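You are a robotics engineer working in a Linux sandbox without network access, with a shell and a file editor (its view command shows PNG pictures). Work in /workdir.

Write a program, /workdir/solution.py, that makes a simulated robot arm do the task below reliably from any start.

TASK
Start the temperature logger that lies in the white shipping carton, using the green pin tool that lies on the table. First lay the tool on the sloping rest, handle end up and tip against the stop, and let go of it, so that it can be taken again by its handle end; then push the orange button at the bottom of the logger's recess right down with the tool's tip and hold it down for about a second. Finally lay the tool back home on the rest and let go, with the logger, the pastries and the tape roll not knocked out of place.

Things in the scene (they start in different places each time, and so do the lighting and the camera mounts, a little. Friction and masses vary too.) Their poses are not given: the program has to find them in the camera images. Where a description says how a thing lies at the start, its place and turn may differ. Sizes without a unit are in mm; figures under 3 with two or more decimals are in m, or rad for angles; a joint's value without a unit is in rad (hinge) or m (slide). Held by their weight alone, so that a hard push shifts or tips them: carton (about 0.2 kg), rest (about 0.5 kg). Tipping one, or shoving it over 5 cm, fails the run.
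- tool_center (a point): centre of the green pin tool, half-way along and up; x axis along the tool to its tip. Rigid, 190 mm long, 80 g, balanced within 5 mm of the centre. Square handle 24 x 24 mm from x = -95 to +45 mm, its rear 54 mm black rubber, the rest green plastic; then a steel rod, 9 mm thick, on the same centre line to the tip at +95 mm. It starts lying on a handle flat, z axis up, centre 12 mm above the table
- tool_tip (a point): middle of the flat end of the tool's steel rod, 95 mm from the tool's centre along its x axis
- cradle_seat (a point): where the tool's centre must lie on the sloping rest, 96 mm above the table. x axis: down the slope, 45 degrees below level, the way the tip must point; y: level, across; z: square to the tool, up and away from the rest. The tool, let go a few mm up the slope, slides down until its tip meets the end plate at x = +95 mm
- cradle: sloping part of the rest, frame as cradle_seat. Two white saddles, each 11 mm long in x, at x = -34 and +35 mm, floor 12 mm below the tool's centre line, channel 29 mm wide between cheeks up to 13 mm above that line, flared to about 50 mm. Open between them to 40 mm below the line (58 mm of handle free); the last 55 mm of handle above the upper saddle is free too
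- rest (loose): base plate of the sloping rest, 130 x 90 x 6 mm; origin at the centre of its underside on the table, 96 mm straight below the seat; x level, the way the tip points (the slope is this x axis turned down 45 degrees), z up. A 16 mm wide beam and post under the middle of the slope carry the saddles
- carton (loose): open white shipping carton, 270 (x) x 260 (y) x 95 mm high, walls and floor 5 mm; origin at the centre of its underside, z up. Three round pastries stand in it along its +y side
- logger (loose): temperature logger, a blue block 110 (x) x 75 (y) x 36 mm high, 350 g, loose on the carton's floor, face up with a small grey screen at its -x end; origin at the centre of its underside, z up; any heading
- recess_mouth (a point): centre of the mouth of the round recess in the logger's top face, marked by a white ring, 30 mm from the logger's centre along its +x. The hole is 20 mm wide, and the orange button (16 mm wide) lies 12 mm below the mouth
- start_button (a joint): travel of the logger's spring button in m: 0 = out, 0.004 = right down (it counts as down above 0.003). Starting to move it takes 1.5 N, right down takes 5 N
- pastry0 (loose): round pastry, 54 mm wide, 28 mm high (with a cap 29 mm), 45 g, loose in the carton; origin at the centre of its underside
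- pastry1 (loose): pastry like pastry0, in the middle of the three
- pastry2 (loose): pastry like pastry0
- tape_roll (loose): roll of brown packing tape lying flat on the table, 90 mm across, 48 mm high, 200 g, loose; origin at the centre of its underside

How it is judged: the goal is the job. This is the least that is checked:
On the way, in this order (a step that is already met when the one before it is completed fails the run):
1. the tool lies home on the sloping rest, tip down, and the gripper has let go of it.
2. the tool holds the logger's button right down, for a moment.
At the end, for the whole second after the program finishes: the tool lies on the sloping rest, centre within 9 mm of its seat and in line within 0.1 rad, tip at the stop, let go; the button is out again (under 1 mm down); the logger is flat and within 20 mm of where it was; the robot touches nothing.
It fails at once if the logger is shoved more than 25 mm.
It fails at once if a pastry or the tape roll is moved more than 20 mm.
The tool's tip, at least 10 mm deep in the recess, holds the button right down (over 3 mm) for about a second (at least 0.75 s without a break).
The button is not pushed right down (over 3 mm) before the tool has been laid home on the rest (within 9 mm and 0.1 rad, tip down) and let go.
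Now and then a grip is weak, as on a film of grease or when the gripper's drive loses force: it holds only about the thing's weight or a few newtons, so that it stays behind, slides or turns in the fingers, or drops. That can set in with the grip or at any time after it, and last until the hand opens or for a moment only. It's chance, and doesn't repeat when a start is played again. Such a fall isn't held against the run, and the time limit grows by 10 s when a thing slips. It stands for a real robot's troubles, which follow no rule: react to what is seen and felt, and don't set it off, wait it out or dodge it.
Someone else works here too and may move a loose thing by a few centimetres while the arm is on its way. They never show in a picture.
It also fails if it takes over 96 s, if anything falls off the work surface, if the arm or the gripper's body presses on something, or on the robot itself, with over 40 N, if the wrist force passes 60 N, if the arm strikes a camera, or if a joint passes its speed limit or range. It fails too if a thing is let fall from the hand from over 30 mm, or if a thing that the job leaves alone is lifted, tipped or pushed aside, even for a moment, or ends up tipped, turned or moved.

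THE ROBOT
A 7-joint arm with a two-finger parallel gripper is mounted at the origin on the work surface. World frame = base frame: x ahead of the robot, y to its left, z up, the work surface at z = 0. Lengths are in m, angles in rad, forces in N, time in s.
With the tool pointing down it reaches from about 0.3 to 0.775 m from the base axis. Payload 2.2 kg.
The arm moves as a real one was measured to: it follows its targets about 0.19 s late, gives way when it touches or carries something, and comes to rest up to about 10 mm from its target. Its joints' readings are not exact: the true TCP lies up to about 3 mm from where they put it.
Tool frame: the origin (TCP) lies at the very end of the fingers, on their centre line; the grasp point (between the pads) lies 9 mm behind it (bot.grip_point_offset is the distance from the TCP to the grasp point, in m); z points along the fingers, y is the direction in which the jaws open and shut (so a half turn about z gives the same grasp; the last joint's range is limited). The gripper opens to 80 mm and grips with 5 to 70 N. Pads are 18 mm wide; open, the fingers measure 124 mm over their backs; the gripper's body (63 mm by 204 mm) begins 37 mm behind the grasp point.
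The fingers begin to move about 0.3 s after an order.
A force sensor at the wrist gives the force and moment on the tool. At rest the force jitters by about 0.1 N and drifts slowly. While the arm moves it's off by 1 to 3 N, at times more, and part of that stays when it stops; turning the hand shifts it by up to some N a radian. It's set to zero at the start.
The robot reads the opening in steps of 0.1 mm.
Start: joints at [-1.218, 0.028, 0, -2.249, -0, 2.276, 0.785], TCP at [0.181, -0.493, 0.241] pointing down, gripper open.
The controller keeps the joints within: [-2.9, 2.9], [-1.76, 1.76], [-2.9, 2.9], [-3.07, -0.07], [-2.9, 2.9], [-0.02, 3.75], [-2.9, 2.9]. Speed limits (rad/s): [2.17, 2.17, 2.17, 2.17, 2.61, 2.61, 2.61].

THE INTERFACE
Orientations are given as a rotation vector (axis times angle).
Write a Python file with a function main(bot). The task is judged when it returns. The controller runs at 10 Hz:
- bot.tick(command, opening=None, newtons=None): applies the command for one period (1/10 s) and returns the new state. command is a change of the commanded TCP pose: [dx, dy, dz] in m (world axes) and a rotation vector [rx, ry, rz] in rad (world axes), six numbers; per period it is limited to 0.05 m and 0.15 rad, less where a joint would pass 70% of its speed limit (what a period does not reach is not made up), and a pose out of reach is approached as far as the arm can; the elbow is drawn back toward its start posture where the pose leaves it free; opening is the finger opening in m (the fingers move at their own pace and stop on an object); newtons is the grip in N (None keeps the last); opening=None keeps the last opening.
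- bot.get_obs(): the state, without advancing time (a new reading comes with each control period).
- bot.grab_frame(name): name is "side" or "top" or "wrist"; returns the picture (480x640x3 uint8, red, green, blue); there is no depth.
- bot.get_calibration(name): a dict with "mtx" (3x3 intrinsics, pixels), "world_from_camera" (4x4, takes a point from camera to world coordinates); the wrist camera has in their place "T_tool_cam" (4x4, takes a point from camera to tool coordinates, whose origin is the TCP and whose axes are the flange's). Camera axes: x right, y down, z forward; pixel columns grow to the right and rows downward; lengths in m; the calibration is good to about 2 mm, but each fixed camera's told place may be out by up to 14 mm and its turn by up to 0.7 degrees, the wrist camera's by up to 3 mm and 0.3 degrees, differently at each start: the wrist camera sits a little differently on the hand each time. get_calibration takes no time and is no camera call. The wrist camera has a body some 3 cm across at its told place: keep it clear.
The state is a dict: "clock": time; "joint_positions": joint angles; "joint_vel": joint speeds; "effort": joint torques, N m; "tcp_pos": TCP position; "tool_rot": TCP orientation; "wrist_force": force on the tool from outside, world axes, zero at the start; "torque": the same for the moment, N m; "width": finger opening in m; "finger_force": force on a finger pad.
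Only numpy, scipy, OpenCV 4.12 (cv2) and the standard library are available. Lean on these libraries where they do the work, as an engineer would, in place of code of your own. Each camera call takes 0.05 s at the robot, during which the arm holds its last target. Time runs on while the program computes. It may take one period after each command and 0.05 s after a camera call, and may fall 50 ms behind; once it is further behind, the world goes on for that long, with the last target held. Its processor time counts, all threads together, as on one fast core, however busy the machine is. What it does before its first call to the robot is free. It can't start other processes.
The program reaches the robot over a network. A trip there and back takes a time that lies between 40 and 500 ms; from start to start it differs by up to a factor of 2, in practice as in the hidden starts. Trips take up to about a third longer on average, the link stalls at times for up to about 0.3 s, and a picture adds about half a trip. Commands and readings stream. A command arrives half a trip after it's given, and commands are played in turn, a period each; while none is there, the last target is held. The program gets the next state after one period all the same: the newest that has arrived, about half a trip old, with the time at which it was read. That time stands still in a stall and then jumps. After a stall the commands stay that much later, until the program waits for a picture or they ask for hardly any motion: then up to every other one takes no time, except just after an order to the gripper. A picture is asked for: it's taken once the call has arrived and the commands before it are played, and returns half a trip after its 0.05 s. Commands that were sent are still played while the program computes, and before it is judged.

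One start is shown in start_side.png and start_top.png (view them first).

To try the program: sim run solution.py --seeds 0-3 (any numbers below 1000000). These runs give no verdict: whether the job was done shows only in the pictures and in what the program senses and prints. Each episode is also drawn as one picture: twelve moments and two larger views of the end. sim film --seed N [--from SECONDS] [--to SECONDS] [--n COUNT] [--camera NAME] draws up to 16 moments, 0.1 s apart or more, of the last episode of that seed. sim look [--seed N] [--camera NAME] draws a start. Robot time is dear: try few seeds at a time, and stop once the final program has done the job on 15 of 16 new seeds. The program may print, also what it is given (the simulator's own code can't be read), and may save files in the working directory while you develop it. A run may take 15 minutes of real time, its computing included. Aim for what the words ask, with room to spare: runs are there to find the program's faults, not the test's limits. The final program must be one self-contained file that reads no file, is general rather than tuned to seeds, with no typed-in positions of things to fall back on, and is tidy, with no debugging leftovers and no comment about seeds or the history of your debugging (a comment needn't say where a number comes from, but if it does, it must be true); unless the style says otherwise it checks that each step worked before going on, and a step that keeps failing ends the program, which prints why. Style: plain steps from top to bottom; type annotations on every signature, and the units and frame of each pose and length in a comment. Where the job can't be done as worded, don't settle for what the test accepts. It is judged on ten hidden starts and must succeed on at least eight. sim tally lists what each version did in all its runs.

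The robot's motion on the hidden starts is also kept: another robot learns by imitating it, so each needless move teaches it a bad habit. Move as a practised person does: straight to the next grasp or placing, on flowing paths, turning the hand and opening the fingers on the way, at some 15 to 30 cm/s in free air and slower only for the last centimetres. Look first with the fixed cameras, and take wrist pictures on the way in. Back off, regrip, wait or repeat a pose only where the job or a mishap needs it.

View /workdir/start_side.png

View /workdir/start_top.png

```bash
cd /workdir; ls -la; sim --help; sim run --help; sim look --help; sim film --help; nproc; python3 -c "import sys,scipy,cv2;print(sys.version,scipy.__version__)"
```

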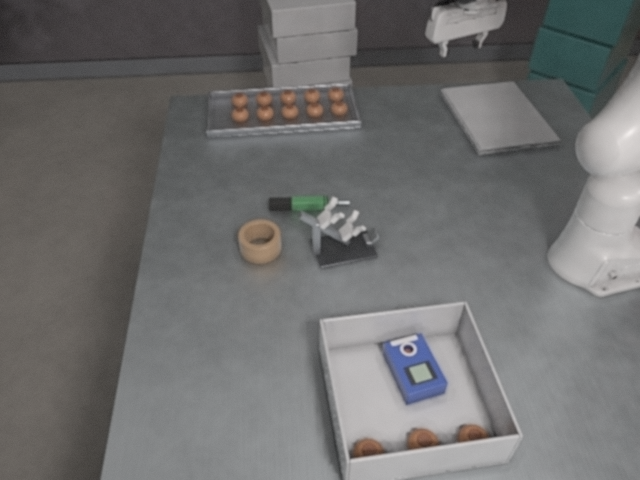

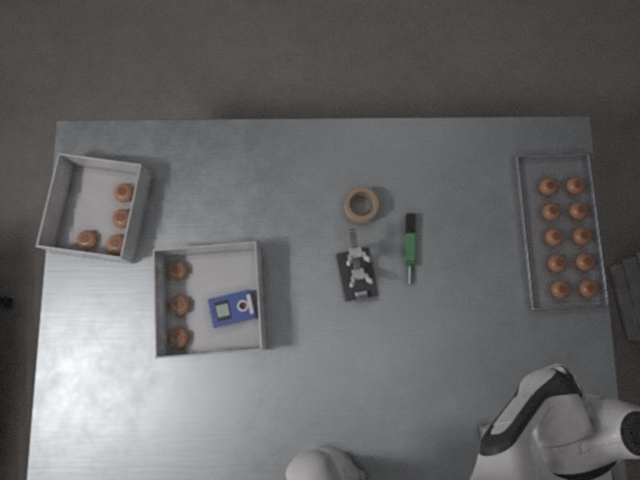

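```text
total 720
drwxr-xr-x  3 agent agent   4096 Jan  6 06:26 .
drwxr-xr-x 23 root  root    4096 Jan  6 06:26 ..
drwxr-xr-x  2 agent agent   4096 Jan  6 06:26 pics
-rw-r--r--  1 agent agent 350370 Jan  1  1970 start_side.png
-rw-r--r--  1 agent agent 372394 Jan  1  1970 start_top.png
usage: sim [-h] {run,look,film,tally} ...

positional arguments:
  {run,look,film,tally}

options:
  -h, --help            show this help message and exit
usage: sim run [-h] [--seeds SEEDS] [--film] program

positional arguments:
  program

options:
  -h, --help     show this help message and exit
  --seeds SEEDS
  --film
usage: sim look [-h] [--seed SEED] [--camera CAMERA]

options:
  -h, --help       show this help message and exit
  --seed SEED
  --camera CAMERA
usage: sim film [-h] [--seed SEED] [--from START] [--to STOP] [--n N]
                [--camera CAMERA]

options:
  -h, --help       show this help message and exit
  --seed SEED
  --from START
  --to STOP
  --n N
  --camera CAMERA
4
3.13.15 (main, Aug  5 2026, 12:25:43) [GCC 15.3.0] 1.16.1
```

```bash
cd /workdir; mkdir -p data; cat > cap.py <<'E'
import numpy as np, cv2, pickle, time, os
def main(bot):
    o=bot.get_obs()
    d={'obs':o}
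    for n in ['top','side','wrist']:
        d[n]=bot.grab_frame(n); d[n+'_cal']=bot.get_calibration(n)
        print(n,bot.get_obs()['clock'],d[n+'_cal'])
    print(o, bot.grip_point_offset, dir(bot))
    k=len([f for f in os.listdir('/workdir/data') if f.startswith('s')])
    pickle.dump(d,open(f'/workdir/data/s{time.time():.3f}.pkl','wb'))
E
time sim run cap.py --seeds 0-1; ls data pics; sim look --seed 2; sim tally
```

```text
seed 0: ran (1.68 s)
  peaks (forces smoothed over 0.04 s; joint_speed as a share of its limit): {'wrist_N': 0.06, 'joint_speed': 0.0}
  printed:
    top 0.1 {'mtx': array([[536.04723136,   0.        , 327.23704112],
           [  0.        , 536.04723136, 248.64940039],
           [  0.        ,   0.        ,   1.        ]]), 'world_from_camera': array([[-1.29785348e-02, -9.81949523e-01,  1.88697357e-01,
             3.24390676e-01],
           [-9.99915677e-01,  1.26616209e-02, -2.88487252e-03,
            -1.34988266e-02],
           [ 4.43584801e-04, -1.88718887e-01, -9.82031051e-01,
             1.42304154e+00],
           [ 0.00000000e+00,  0.00000000e+00,  0.00000000e+00,
             1.00000000e+00]])}
    side 0.225 {'mtx': array([[573.91531664,   0.        , 317.75012162],
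           [  0.        , 573.91531664, 237.96566112],
           [  0.        ,   0.        ,   1.        ]]), 'world_from_camera': array([[-0.99884805,  0.01659861, -0.04502293,  0.62852682],
           [ 0.04318382,  0.72003727, -0.69259042,  0.77633322],
           [ 0.02092215, -0.69373685, -0.71992461,  0.89690957],
           [ 0.        ,  0.        ,  0.        ,  1.        ]])}
    wrist 0.3583 {'mtx': array([[348.78182992,   0.        , 323.92215011],
           [  0.        , 348.78182992, 242.10984898],
           [  0.        ,   0.        ,   1.        ]]), 'T_tool_cam': array([[ 1.31610755e-04, -9.28995583e-01, -3.70090786e-01,
             8.28665525e-02],
           [ 9.99999592e-01,  4.52876754e-04, -7.81186168e-04,
            -2.59793488e-02],
           [ 8.93324013e-04, -3.70090532e-01,  9.28995264e-01,
            -9.16711542e-02],
           [ 0.00000000e+00,  0.00000000e+00,  0.00000000e+00,
             1.00000000e+00]])}
    {'clock': 0.0, 'joint_positions': array([-1.21806391e+00,  2.65826640e-02,  2.55090299e-04, -2.24814527e+00,
           -1.21731451e-07,  2.27643682e+00,  7.85404482e-01]), 'joint_vel': array([-0.00341591, -0.00106067, -0.00253144, -0.00013949,  0.00159626,
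            0.00453572,  0.00070486]), 'effort': array([-5.74279783e-02, -2.88509095e+01,  1.15876277e-02,  2.07383206e+01,
            4.78285256e-01,  2.21733035e+00,  1.44750748e-02]), 'tcp_pos': array([ 0.18162046, -0.4929726 ,  0.2420039 ]), 'tool_rot': array([ 2.57616577e+00, -1.79634727e+00,  2.20720905e-03]), 'wrist_force': array([0., 0., 0.]), 'torque': array([-0.00214796, -0.00138938, -0.00323088]), 'finger_force': 0.0, 'width': 0.080509} 0.0088 ['PlanningError', '__class__', '__delattr__', '__dict__', '__dir__', '__doc__', '__eq__', '__format__', '__ge__', '__getattribute__', '__getstate__', '__gt__', '__hash__', '__init__', '__init_subclass__', '__le__', '__lt__', '__module__', '__ne__', '__new__', '__reduce__', '__reduce_ex__', '__repr__', '__setattr__', '__sizeof__', '__str__', '__subclasshook__', '__weakref__', 'get_calibration', 'get_obs', 'grab_frame', 'grip_point_offset', 'tick']
seed 1: ran (1.82 s)
  peaks (forces smoothed over 0.04 s; joint_speed as a share of its limit): {'wrist_N': 0.06, 'joint_speed': 0.0}
  printed:
    top 0.1333 {'mtx': array([[536.04723136,   0.        , 327.23704112],
           [  0.        , 536.04723136, 248.64940039],
           [  0.        ,   0.        ,   1.        ]]), 'world_from_camera': array([[-3.82159076e-02, -9.79849164e-01,  1.96048871e-01,
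             2.96990442e-01],
           [-9.99165378e-01,  4.03015166e-02,  6.65852163e-03,
             9.35962260e-05],
           [-1.44254137e-02, -1.95630783e-01, -9.80571519e-01,
             1.43774898e+00],
           [ 0.00000000e+00,  0.00000000e+00,  0.00000000e+00,
             1.00000000e+00]])}
    side 0.3 {'mtx': array([[573.91531664,   0.        , 317.75012162],
           [  0.        , 573.91531664, 237.96566112],
           [  0.        ,   0.        ,   1.        ]]), 'world_from_camera': array([[-0.99658334,  0.06741408, -0.04771785,  0.6283167 ],
           [ 0.08167762,  0.71861976, -0.69058989,  0.78983052],
           [-0.01226449, -0.69212786, -0.7216707 ,  0.91228932],
           [ 0.        ,  0.        ,  0.        ,  1.        ]])}
    wrist 0.4833 {'mtx': array([[348.78182992,   0.        , 323.92215011],
           [  0.        , 348.78182992, 242.10984898],
           [  0.        ,   0.        ,   1.        ]]), 'T_tool_cam': array([[ 1.31610755e-04, -9.28995583e-01, -3.70090786e-01,
             8.28671126e-02],
           [ 9.99999592e-01,  4.52876754e-04, -7.81186168e-04,
            -2.59802398e-02],
           [ 8.93324013e-04, -3.70090532e-01,  9.28995264e-01,
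            -9.16747593e-02],
           [ 0.00000000e+00,  0.00000000e+00,  0.00000000e+00,
             1.00000000e+00]])}
    {'clock': 0.0, 'joint_positions': array([-1.21806099e+00,  2.65853372e-02,  2.51022431e-04, -2.24814817e+00,
            7.02255461e-07,  2.27644453e+00,  7.85398716e-01]), 'joint_vel': array([-0.00291461,  0.00021245,  0.00400896,  0.00282616,  0.00202658,
            0.00193359,  0.001687  ]), 'effort': array([-5.28720834e-02, -2.88170093e+01,  2.78846825e-02,  2.07786750e+01,
            5.08483111e-01,  2.23035040e+00,  1.39442891e-02]), 'tcp_pos': array([ 0.18162007, -0.49297303,  0.24200192]), 'tool_rot': array([ 2.57616878e+00, -1.79634155e+00,  2.21042525e-03]), 'wrist_force': array([0., 0., 0.]), 'torque': array([ 0.00318826, -0.0072946 ,  0.00215818]), 'finger_force': 0.0, 'width': 0.080509} 0.0088 ['PlanningError', '__class__', '__delattr__', '__dict__', '__dir__', '__doc__', '__eq__', '__format__', '__ge__', '__getattribute__', '__getstate__', '__gt__', '__hash__', '__init__', '__init_subclass__', '__le__', '__lt__', '__module__', '__ne__', '__new__', '__reduce__', '__reduce_ex__', '__repr__', '__setattr__', '__sizeof__', '__str__', '__subclasshook__', '__weakref__', 'get_calibration', 'get_obs', 'grab_frame', 'grip_point_offset', 'tick']
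2 run
data:
s1799216829.766.pkl
s1799216830.005.pkl

pics:
picture: /workdir/pics/look_1.png
version 1, cap.py: 2 runs, on seeds 0-1; peak wrist force 0 N, highest fall 0 mm, largest shift of a thing to be left alone 0 mm
The program as it stands hasn't run.

real	0m3.327s
user	0m0.037s
sys	0m0.003s
```

View /workdir/pics/look_1.png

```bash
cd /workdir; sed -i '/print/d' cap.py; sim run cap.py --seeds 2-11 | tail -3; cat > mont.py <<'E'
import pickle,glob,cv2,numpy as np
D=[pickle.load(open(f,'rb')) for f in sorted(glob.glob('data/s*.pkl'))]
for n,sl in [('top',np.s_[130:430,100:520]),('side',np.s_[130:480,170:590])]:
    ims=[d[n][sl][...,::-1] for d in D]
    cv2.imwrite(f'pics/m_{n}.png',np.vstack([np.hstack(ims[i:i+4]) for i in range(0,12,4)]))
E
python3 mont.py
```

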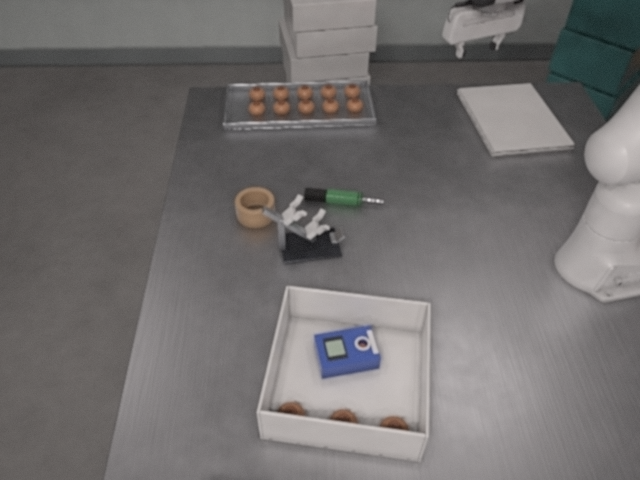

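```text
seed 11: ran (1.94 s)
  peaks (forces smoothed over 0.04 s; joint_speed as a share of its limit): {'wrist_N': 0.06, 'joint_speed': 0.0}
10 run
```

View /workdir/pics/m_top.png

View /workdir/pics/m_side.png

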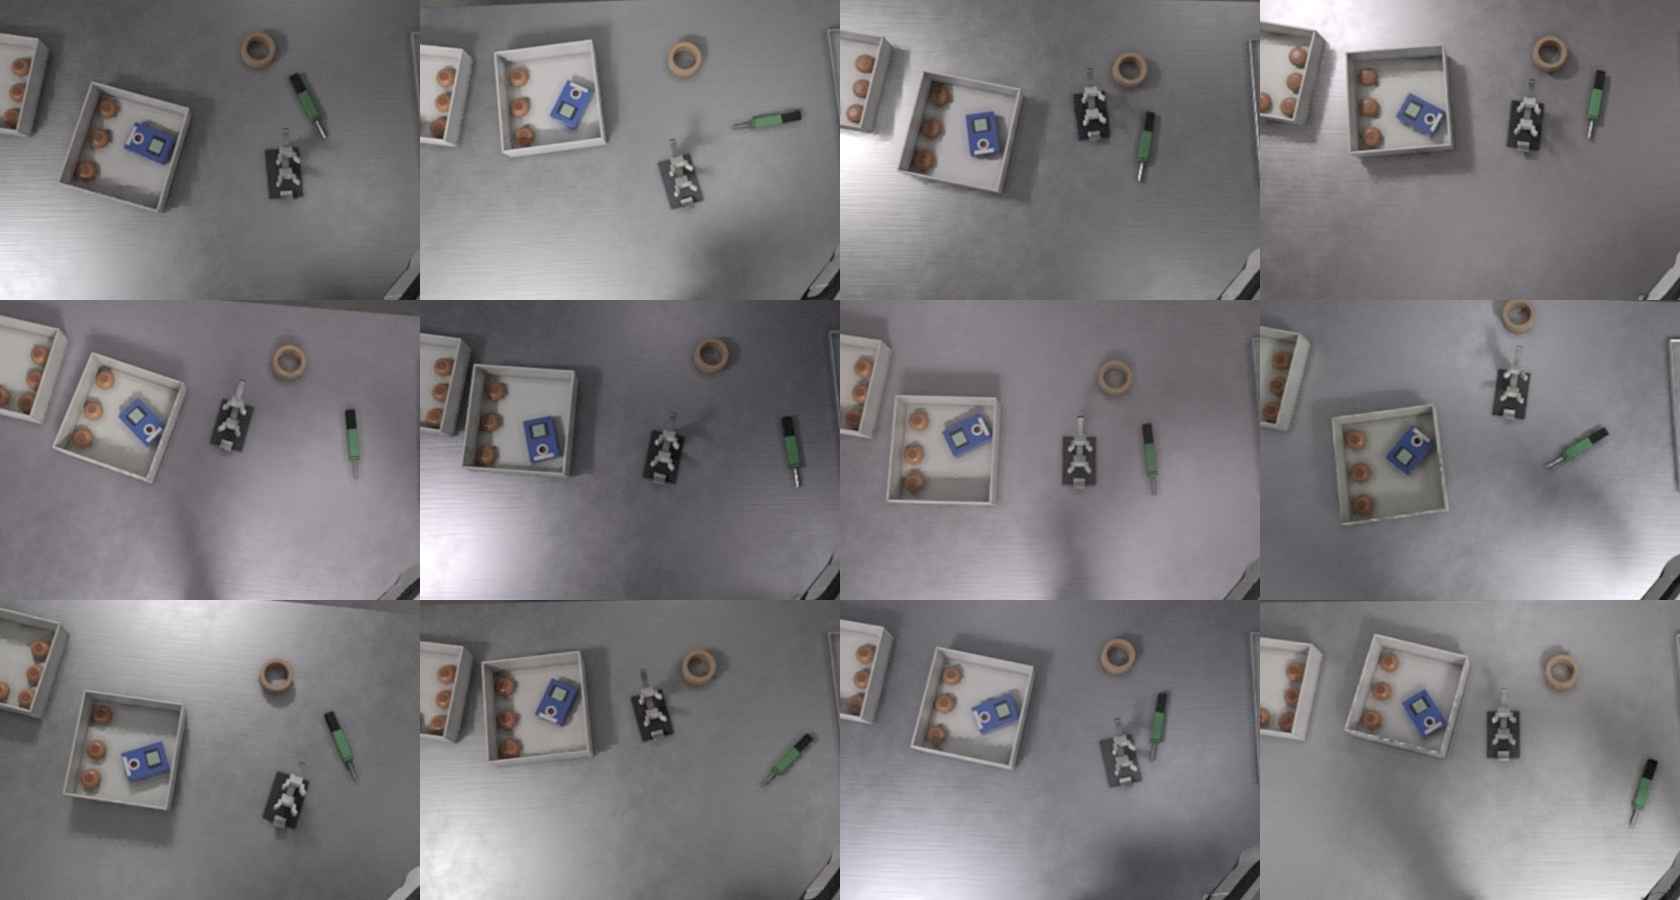

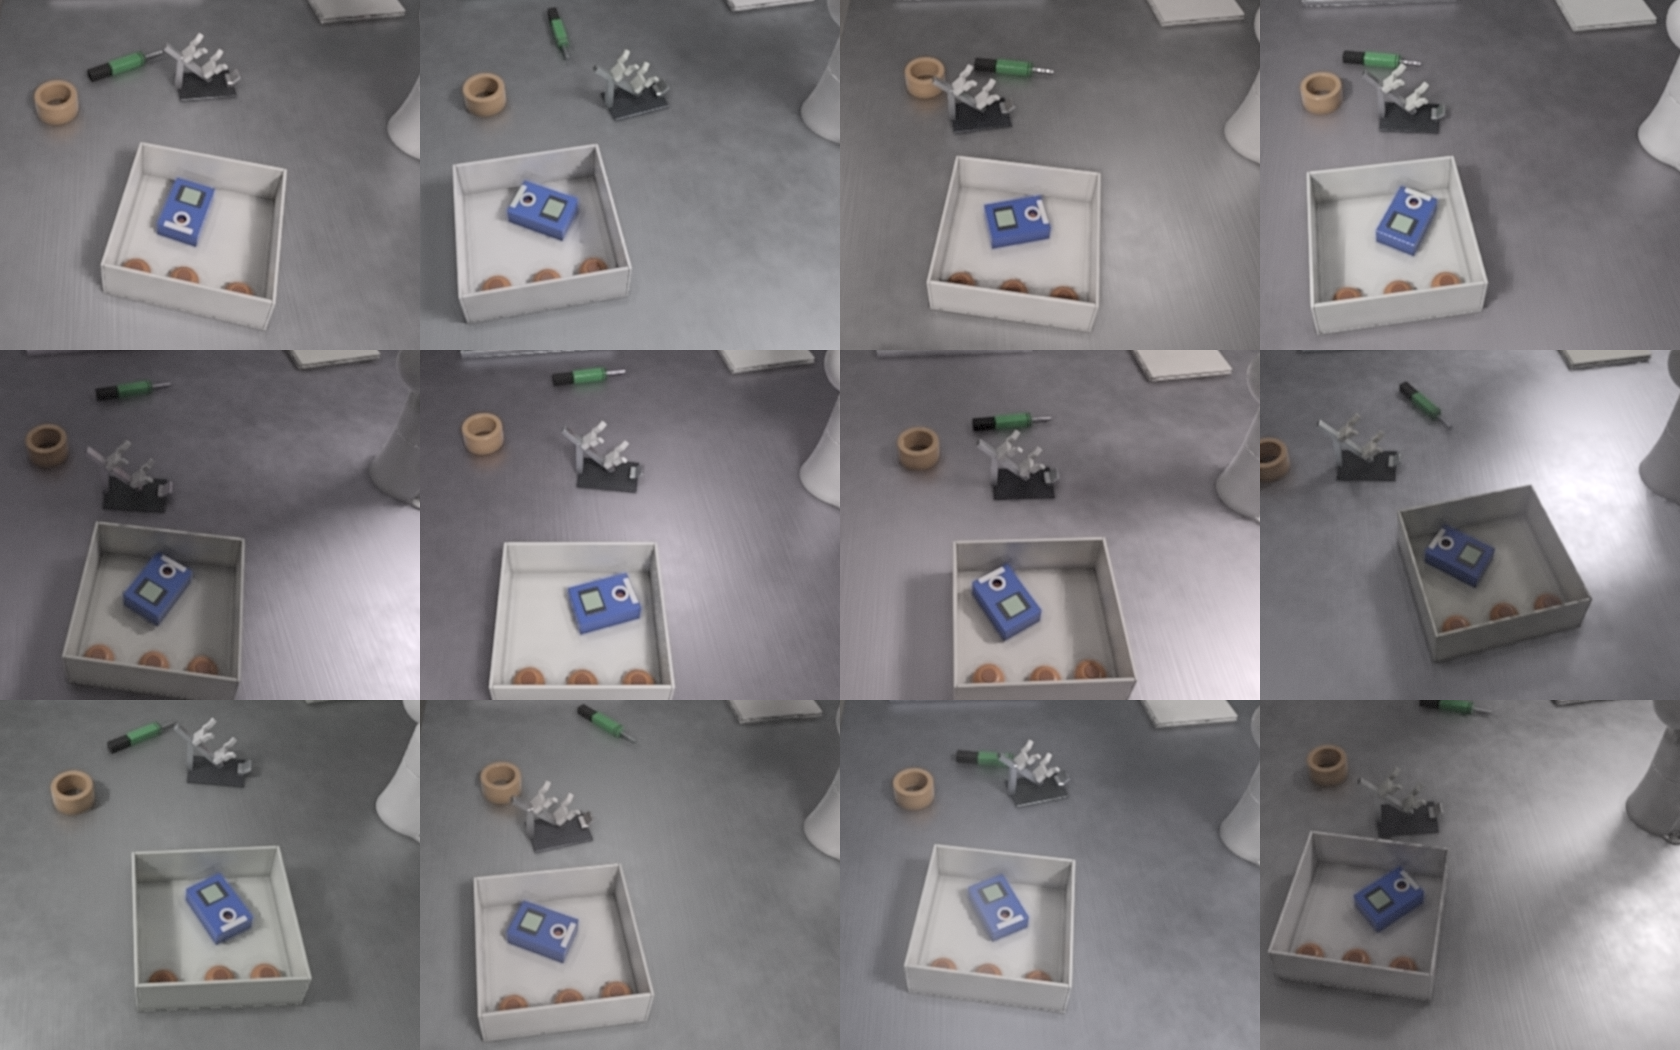

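```bash
cd /workdir; cat > kin.py <<'E'
import numpy as np
from scipy.spatial.transform import Rotation as Rot
DH=[(0,.333,0),(0,0,-np.pi/2),(0,.316,np.pi/2),(.0825,0,np.pi/2),(-.0825,.384,-np.pi/2),(0,0,np.pi/2),(.088,0,np.pi/2)]
LO=np.array([-2.9,-1.76,-2.9,-3.07,-2.9,-.02,-2.9]);HI=np.array([2.9,1.76,2.9,-.07,2.9,3.75,2.9])
Q0=np.array([-1.218,.028,0,-2.249,0,2.276,.785])
def fk(q):
    T=np.eye(4);Z=[];P=[]
    for (a,d,al),t in zip(DH,q):
        c,s,ca,sa=np.cos(t),np.sin(t),np.cos(al),np.sin(al)
        T=T@np.array([[c,-s,0,a],[s*ca,c*ca,-sa,-sa*d],[s*sa,c*sa,ca,ca*d],[0,0,0,1]]);Z.append(T[:3,2]);P.append(T[:3,3])
    E=np.eye(4);E[:3,:3]=Rot.from_rotvec([0,0,-np.pi/4]).as_matrix();E[2,3]=.107+.1122
    T=T@E;Z=np.array(Z)
    return T,np.vstack([np.cross(Z,T[:3,3]-np.array(P)).T,Z.T])
def ik(T,q):
    for i in range(200):
        F,J=fk(q);e=np.r_[T[:3,3]-F[:3,3],Rot.from_matrix(T[:3,:3]@F[:3,:3].T).as_rotvec()]
        Ji=J.T@np.linalg.inv(J@J.T+1e-4*np.eye(6))
        dq=Ji@e+(np.eye(7)-Ji@J)@(np.array([0,0,-.2*q[2],0,0,0,0]))
        q=q+dq*min(1,.2/abs(dq).max())
    return q,np.linalg.norm(e)
if __name__=='__main__':
    import pickle,glob
    o=pickle.load(open(sorted(glob.glob('data/s*.pkl'))[0],'rb'))['obs']
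    T,_=fk(o['joint_positions']);print(T[:3,3],o['tcp_pos'],Rot.from_matrix(T[:3,:3]).as_rotvec(),o['tool_rot'])
    np.set_printoptions(precision=2,suppress=True,linewidth=150)
    for seat,yaw in [((.43,-.17),200),((.47,-.14),195),((.45,-.15),160),((.66,-.12),200),((.66,-.12),165),((.55,-.05),180)]:
        for gx,beta in [(-.07,15),(-.07,25),(-.07,35),(0,50),(0,60),(0,70)]:
            Rc=Rot.from_euler('ZY',[yaw,45],degrees=True).as_matrix()
            b=np.radians(beta);z=Rc@[np.cos(b),0,-np.sin(b)];x=Rc@[np.sin(b),0,np.cos(b)]
            T=np.eye(4);T[:3,:3]=np.c_[x,np.cross(z,x),z];T[:3,3]=np.r_[seat,.096]+Rc[:,0]*gx+z*.0088
            q,e=ik(T,np.array([0,.3,0,-2,0,2.3,-2.3]));print(seat,yaw,gx,beta,q,round(e,4))
E
python3 kin.py
python3 - <<'E'
import pickle,glob,cv2,numpy as np
D=[pickle.load(open(f,'rb')) for f in sorted(glob.glob('/workdir/data/s*.pkl'))]
a=D[0]['wrist'][...,::-1]
b=cv2.resize(D[10]['top'][200:320,330:490,::-1],None,fx=4,fy=4,interpolation=cv2.INTER_CUBIC)
c=cv2.resize(D[1]['side'][150:270,310:470,::-1],None,fx=4,fy=4,interpolation=cv2.INTER_CUBIC)
d=cv2.resize(D[5]['side'][180:300,280:440,::-1],None,fx=4,fy=4,interpolation=cv2.INTER_CUBIC)
cv2.imwrite('/workdir/pics/a.png',np.vstack([np.hstack([a,b]),np.hstack([c,d])]))
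E
```

View /workdir/pics/a.png

```text
[ 0.18162046 -0.4929726   0.2420039 ] [ 0.18162046 -0.4929726   0.2420039 ] [ 2.57616681e+00 -1.79634578e+00  2.20720817e-03] [ 2.57616577e+00 -1.79634727e+00  2.20720905e-03]
(0.43, -0.17) 200 -0.07 15 [-0.22  0.37 -0.   -2.04 -0.29  1.94 -2.75] 0.0
(0.43, -0.17) 200 -0.07 25 [-0.25  0.28 -0.   -2.17 -0.23  2.15 -2.8 ] 0.0
(0.43, -0.17) 200 -0.07 35 [-0.29  0.21 -0.   -2.29 -0.15  2.35 -2.88] 0.0
(0.43, -0.17) 200 0 50 [-0.37  0.2  -0.   -2.56  0.18  2.82 -3.25] 0.0
(0.43, -0.17) 200 0 60 [-0.31  0.2   0.   -2.58  0.81  2.92 -3.8 ] 0.0
(0.43, -0.17) 200 0 70 [-0.31  0.21  0.   -2.54  1.41  2.88 -4.38] 0.0
(0.47, -0.14) 195 -0.07 15 [-0.17  0.47 -0.   -1.87 -0.22  1.85 -2.67] 0.0
(0.47, -0.14) 195 -0.07 25 [-0.19  0.38 -0.   -2.02 -0.17  2.07 -2.71] 0.0
(0.47, -0.14) 195 -0.07 35 [-0.22  0.3  -0.   -2.16 -0.11  2.3  -2.76] 0.0
(0.47, -0.14) 195 0 50 [-0.29  0.25 -0.   -2.48  0.14  2.8  -3.03] 0.0
(0.47, -0.14) 195 0 60 [-0.22  0.25  0.   -2.52  0.72  2.96 -3.54] 0.0
(0.47, -0.14) 195 0 70 [-0.19  0.27  0.   -2.46  1.47  2.95 -4.24] 0.0
(0.45, -0.15) 160 -0.07 15 [-0.33  0.47 -0.   -1.86  0.01  1.81 -2.34] 0.0
(0.45, -0.15) 160 -0.07 25 [-0.33  0.37 -0.   -2.02  0.01  2.04 -2.34] 0.0
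(0.45, -0.15) 160 -0.07 35 [-0.33  0.28 -0.   -2.18  0.01  2.28 -2.34] 0.0
(0.45, -0.15) 160 0 50 [-0.32  0.22 -0.   -2.54 -0.01  2.85 -2.32] 0.0
(0.45, -0.15) 160 0 60 [-0.33  0.22 -0.01 -2.64 -0.09  3.12 -2.25] 0.0
(0.45, -0.15) 160 0 70 [-0.3   0.27 -0.   -2.71  0.08  3.42 -2.39] 0.0
(0.66, -0.12) 200 -0.07 15 [-0.05  1.31 -0.1  -0.4  -0.13  1.23 -2.82] 0.0129
(0.66, -0.12) 200 -0.07 25 [-0.1   0.98 -0.   -0.99 -0.15  1.65 -2.77] 0.0
(0.66, -0.12) 200 -0.07 35 [-0.13  0.81 -0.   -1.29 -0.09  1.94 -2.79] 0.0
(0.66, -0.12) 200 0 50 [-0.19  0.64  0.   -1.79  0.08  2.51 -2.95] 0.0
(0.66, -0.12) 200 0 60 [-0.18  0.61  0.   -1.9   0.33  2.72 -3.17] 0.0
(0.66, -0.12) 200 0 70 [-0.15  0.6   0.   -1.95  0.8   2.85 -3.59] 0.0
(0.66, -0.12) 165 -0.07 15 [-0.2   1.3   0.02 -0.4   0.01  1.18 -2.28] 0.0316
(0.66, -0.12) 165 -0.07 25 [-0.19  1.08 -0.   -0.79  0.02  1.52 -2.29] 0.0
(0.66, -0.12) 165 -0.07 35 [-0.19  0.86 -0.   -1.21  0.01  1.89 -2.29] 0.0
(0.66, -0.12) 165 0 50 [-0.18  0.64 -0.   -1.8  -0.01  2.53 -2.26] 0.0
(0.66, -0.12) 165 0 60 [-0.18  0.6  -0.   -1.94 -0.06  2.8  -2.22] 0.0
(0.66, -0.12) 165 0 70 [-0.19  0.6  -0.02 -2.04 -0.24  3.07 -2.06] 0.0
(0.55, -0.05) 180 -0.07 15 [-0.07  0.7  -0.   -1.47 -0.04  1.65 -2.42] 0.0
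(0.55, -0.05) 180 -0.07 25 [-0.08  0.58 -0.   -1.68 -0.03  1.91 -2.42] 0.0
(0.55, -0.05) 180 -0.07 35 [-0.08  0.48 -0.   -1.86 -0.02  2.17 -2.43] 0.0
(0.55, -0.05) 180 0 50 [-0.09  0.37 -0.   -2.28  0.02  2.74 -2.46] 0.0
(0.55, -0.05) 180 0 60 [-0.08  0.36  0.   -2.38  0.14  3.   -2.57] 0.0
(0.55, -0.05) 180 0 70 [-0.24  0.39  0.07 -2.45 -0.35  3.28 -2.18] 0.0
```

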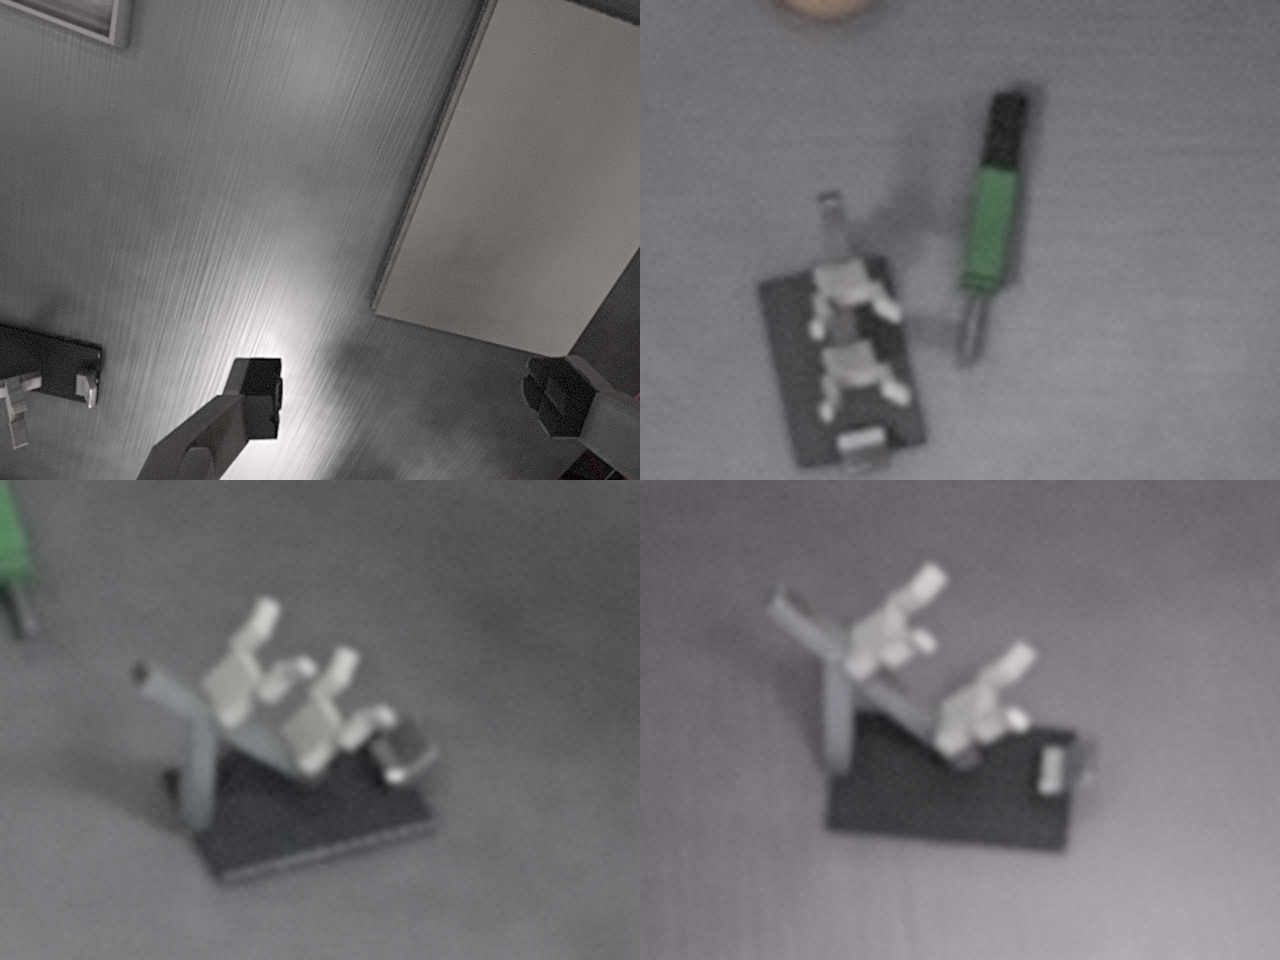

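```bash
cd /workdir; cat > coarse.py <<'E'
import numpy as np, cv2
def project(K,Twc,P):
    c=(P-Twc[:3,3])@Twc[:3,:3]; return c[...,:2]/c[...,2:]*K[0,0]+K[:2,2]
def plan(img,K,T,z,lo,hi,res):
    xs=np.arange(lo[0],hi[0],res);ys=np.arange(lo[1],hi[1],res)
    X,Y=np.meshgrid(xs,ys);P=np.stack([X,Y,np.full_like(X,z)],-1)
    uv=project(K,T,P).astype(np.float32)
    return cv2.remap(img,uv[...,0],uv[...,1],cv2.INTER_LINEAR,borderMode=cv2.BORDER_REPLICATE),P
LO,HI=(.25,-.5),(.85,.5)
def blob(mask,P):
    n,l,st,_=cv2.connectedComponentsWithStats(mask.astype(np.uint8));k=1+st[1:,4].argmax();return P[l==k][:,:2]
def chroma(img):
    f=cv2.GaussianBlur(img.astype(np.float32),(0,0),1)+8;return np.log(f)
def find_tool(img,K,T):
    v,P=plan(img,K,T,.018,LO,HI,.002);L=chroma(v)
    pts=blob(L[...,1]-np.maximum(L[...,0],L[...,2])>.15,P);c=pts.mean(0);a=np.linalg.svd(pts-c,full_matrices=False)[2][0]
    g=lambda p:L[int((p[1]-LO[1])/.002),int((p[0]-LO[0])/.002)].mean()
    if g(c+a*.07)<g(c-a*.07):a=-a
    return np.r_[c-.002*a,np.arctan2(a[1],a[0])%(2*np.pi)],len(pts)
def find_logger(img,K,T):
    v,P=plan(img,K,T,.041,LO,HI,.002);L=chroma(v)
    pts=blob(L[...,2]-L[...,0]>.35,P);return pts.mean(0),len(pts)
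def find_rest(img,K,T):
    r=.003;v,P=plan(img,K,T,.005,LO,HI,r);L=chroma(v).mean(2)
    gx,gy=cv2.Sobel(L,-1,1,0)/8,cv2.Sobel(L,-1,0,1)/8;n=np.hypot(gx,gy)+.04;gx/=n;gy/=n
    best=(-1,)
    for yaw in np.radians(np.arange(90,270,4)):
        m=np.zeros((61,61),np.float32);box=cv2.boxPoints(((30,30),(.13/r,.09/r),np.degrees(yaw)))
        cv2.fillConvexPoly(m,np.round(box*16).astype(np.int32),1,cv2.LINE_8,4)
        s=-(cv2.filter2D(gx,-1,cv2.Sobel(m,-1,1,0))+cv2.filter2D(gy,-1,cv2.Sobel(m,-1,0,1)))/8/(.44/r)
        i=np.unravel_index(s.argmax(),s.shape)
        if s[i]>best[0]:best=(s[i],np.r_[P[i][:2],yaw])
    return best[1],best[0]
if __name__=='__main__':
    import pickle,glob,time
    np.set_printoptions(precision=3,suppress=True,linewidth=150)
    for f in sorted(glob.glob('data/s*.pkl')):
        d=pickle.load(open(f,'rb'))
        for n in ['top','side']:
            a=(d[n],d[n+'_cal']['mtx'],d[n+'_cal']['world_from_camera']);t=time.time()
            print(n[:3],find_tool(*a),find_logger(*a),find_rest(*a),round(time.time()-t,2))
E
python3 coarse.py
```

```text
top (array([ 0.633, -0.235,  3.577]), 582) (array([0.528, 0.181]), 1253) (array([0.541, 0.19 , 4.363]), np.float32(0.6152436)) 0.34
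sid (array([ 0.618, -0.212,  3.724]), 1031) (array([0.52 , 0.204]), 1353) (array([0.523, 0.178, 4.363]), np.float32(0.6661464)) 0.34
top (array([ 0.562, -0.313,  1.716]), 530) (array([0.621, 0.213]), 1254) (array([ 0.412, -0.071,  3.386]), np.float32(0.6049742)) 0.33
sid (array([ 0.57 , -0.333,  1.684]), 754) (array([0.634, 0.206]), 1685) (array([0.643, 0.178, 2.618]), np.float32(0.5307783)) 0.33
top (array([ 0.536, -0.227,  2.968]), 554) (array([0.559, 0.21 ]), 1126) (array([0.553, 0.211, 3.246]), np.float32(0.6280773)) 0.33
sid (array([ 0.542, -0.197,  2.937]), 1185) (array([0.561, 0.239]), 1553) (array([0.547, 0.211, 3.316]), np.float32(0.5880378)) 0.33
top (array([ 0.623, -0.291,  2.971]), 606) (array([0.572, 0.18 ]), 742) (array([ 0.559, -0.101,  3.037]), np.float32(0.6560419)) 0.33
sid (array([ 0.622, -0.281,  2.899]), 1208) (array([0.58 , 0.208]), 1507) (array([ 0.556, -0.092,  3.037]), np.float32(0.6085941)) 0.33
top (array([ 0.547, -0.335,  3.26 ]), 463) (array([0.559, 0.233]), 1063) (array([ 0.574, -0.008,  2.967]), np.float32(0.56741595)) 0.33
sid (array([ 0.562, -0.324,  3.337]), 832) (array([0.568, 0.242]), 1253) (array([0.583, 0.001, 2.967]), np.float32(0.59184897)) 0.34
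top (array([ 0.49 , -0.398,  3.246]), 587) (array([0.533, 0.262]), 1221) (array([ 0.478, -0.056,  2.897]), np.float32(0.64728624)) 0.34
sid (array([ 0.498, -0.383,  3.35 ]), 1187) (array([0.532, 0.282]), 1572) (array([ 0.481, -0.05 ,  2.897]), np.float32(0.6086456)) 0.33
top (array([ 0.492, -0.244,  3.235]), 337) (array([0.539, 0.245]), 993) (array([ 0.484, -0.056,  3.176]), np.float32(0.6659915)) 0.33
sid (array([ 0.494, -0.224,  3.273]), 979) (array([0.551, 0.267]), 1398) (array([ 0.478, -0.035,  3.037]), np.float32(0.592887)) 0.32
top (array([ 0.518, -0.275,  2.134]), 506) (array([0.495, 0.174]), 1149) (array([ 0.664, -0.095,  3.037]), np.float32(0.6514512)) 0.33
sid (array([ 0.511, -0.289,  2.094]), 540) (array([0.505, 0.175]), 800) (array([ 0.655, -0.101,  3.037]), np.float32(0.69189155)) 0.33
top (array([ 0.556, -0.3  ,  3.607]), 578) (array([0.45 , 0.203]), 1248) (array([ 0.394, -0.167,  2.897]), np.float32(0.5858073)) 0.33
sid (array([ 0.557, -0.289,  3.706]), 919) (array([0.461, 0.219]), 1428) (array([ 0.394, -0.158,  2.897]), np.float32(0.55775255)) 0.33
top (array([ 0.484, -0.377,  2.325]), 557) (array([0.661, 0.23 ]), 1176) (array([ 0.619, -0.023,  3.386]), np.float32(0.6533685)) 0.34
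sid (array([ 0.485, -0.339,  2.242]), 972) (array([0.652, 0.263]), 1006) (array([0.649, 0.241, 2.758]), np.float32(0.65118027)) 0.32
top (array([ 0.553, -0.26 ,  2.97 ]), 428) (array([0.574, 0.171]), 1072) (array([ 0.457, -0.164,  3.386]), np.float32(0.5472841)) 0.32
sid (array([ 0.571, -0.238,  2.668]), 444) (array([0.552, 0.193]), 334) (array([0.577, 0.181, 1.99 ]), np.float32(0.5252071)) 0.32
top (array([ 0.377, -0.404,  2.773]), 561) (array([0.592, 0.18 ]), 1197) (array([ 0.535, -0.035,  3.107]), np.float32(0.6599989)) 0.33
sid (array([ 0.409, -0.407,  2.746]), 897) (array([0.62 , 0.183]), 1479) (array([ 0.562, -0.038,  3.107]), np.float32(0.6072187)) 0.33
```

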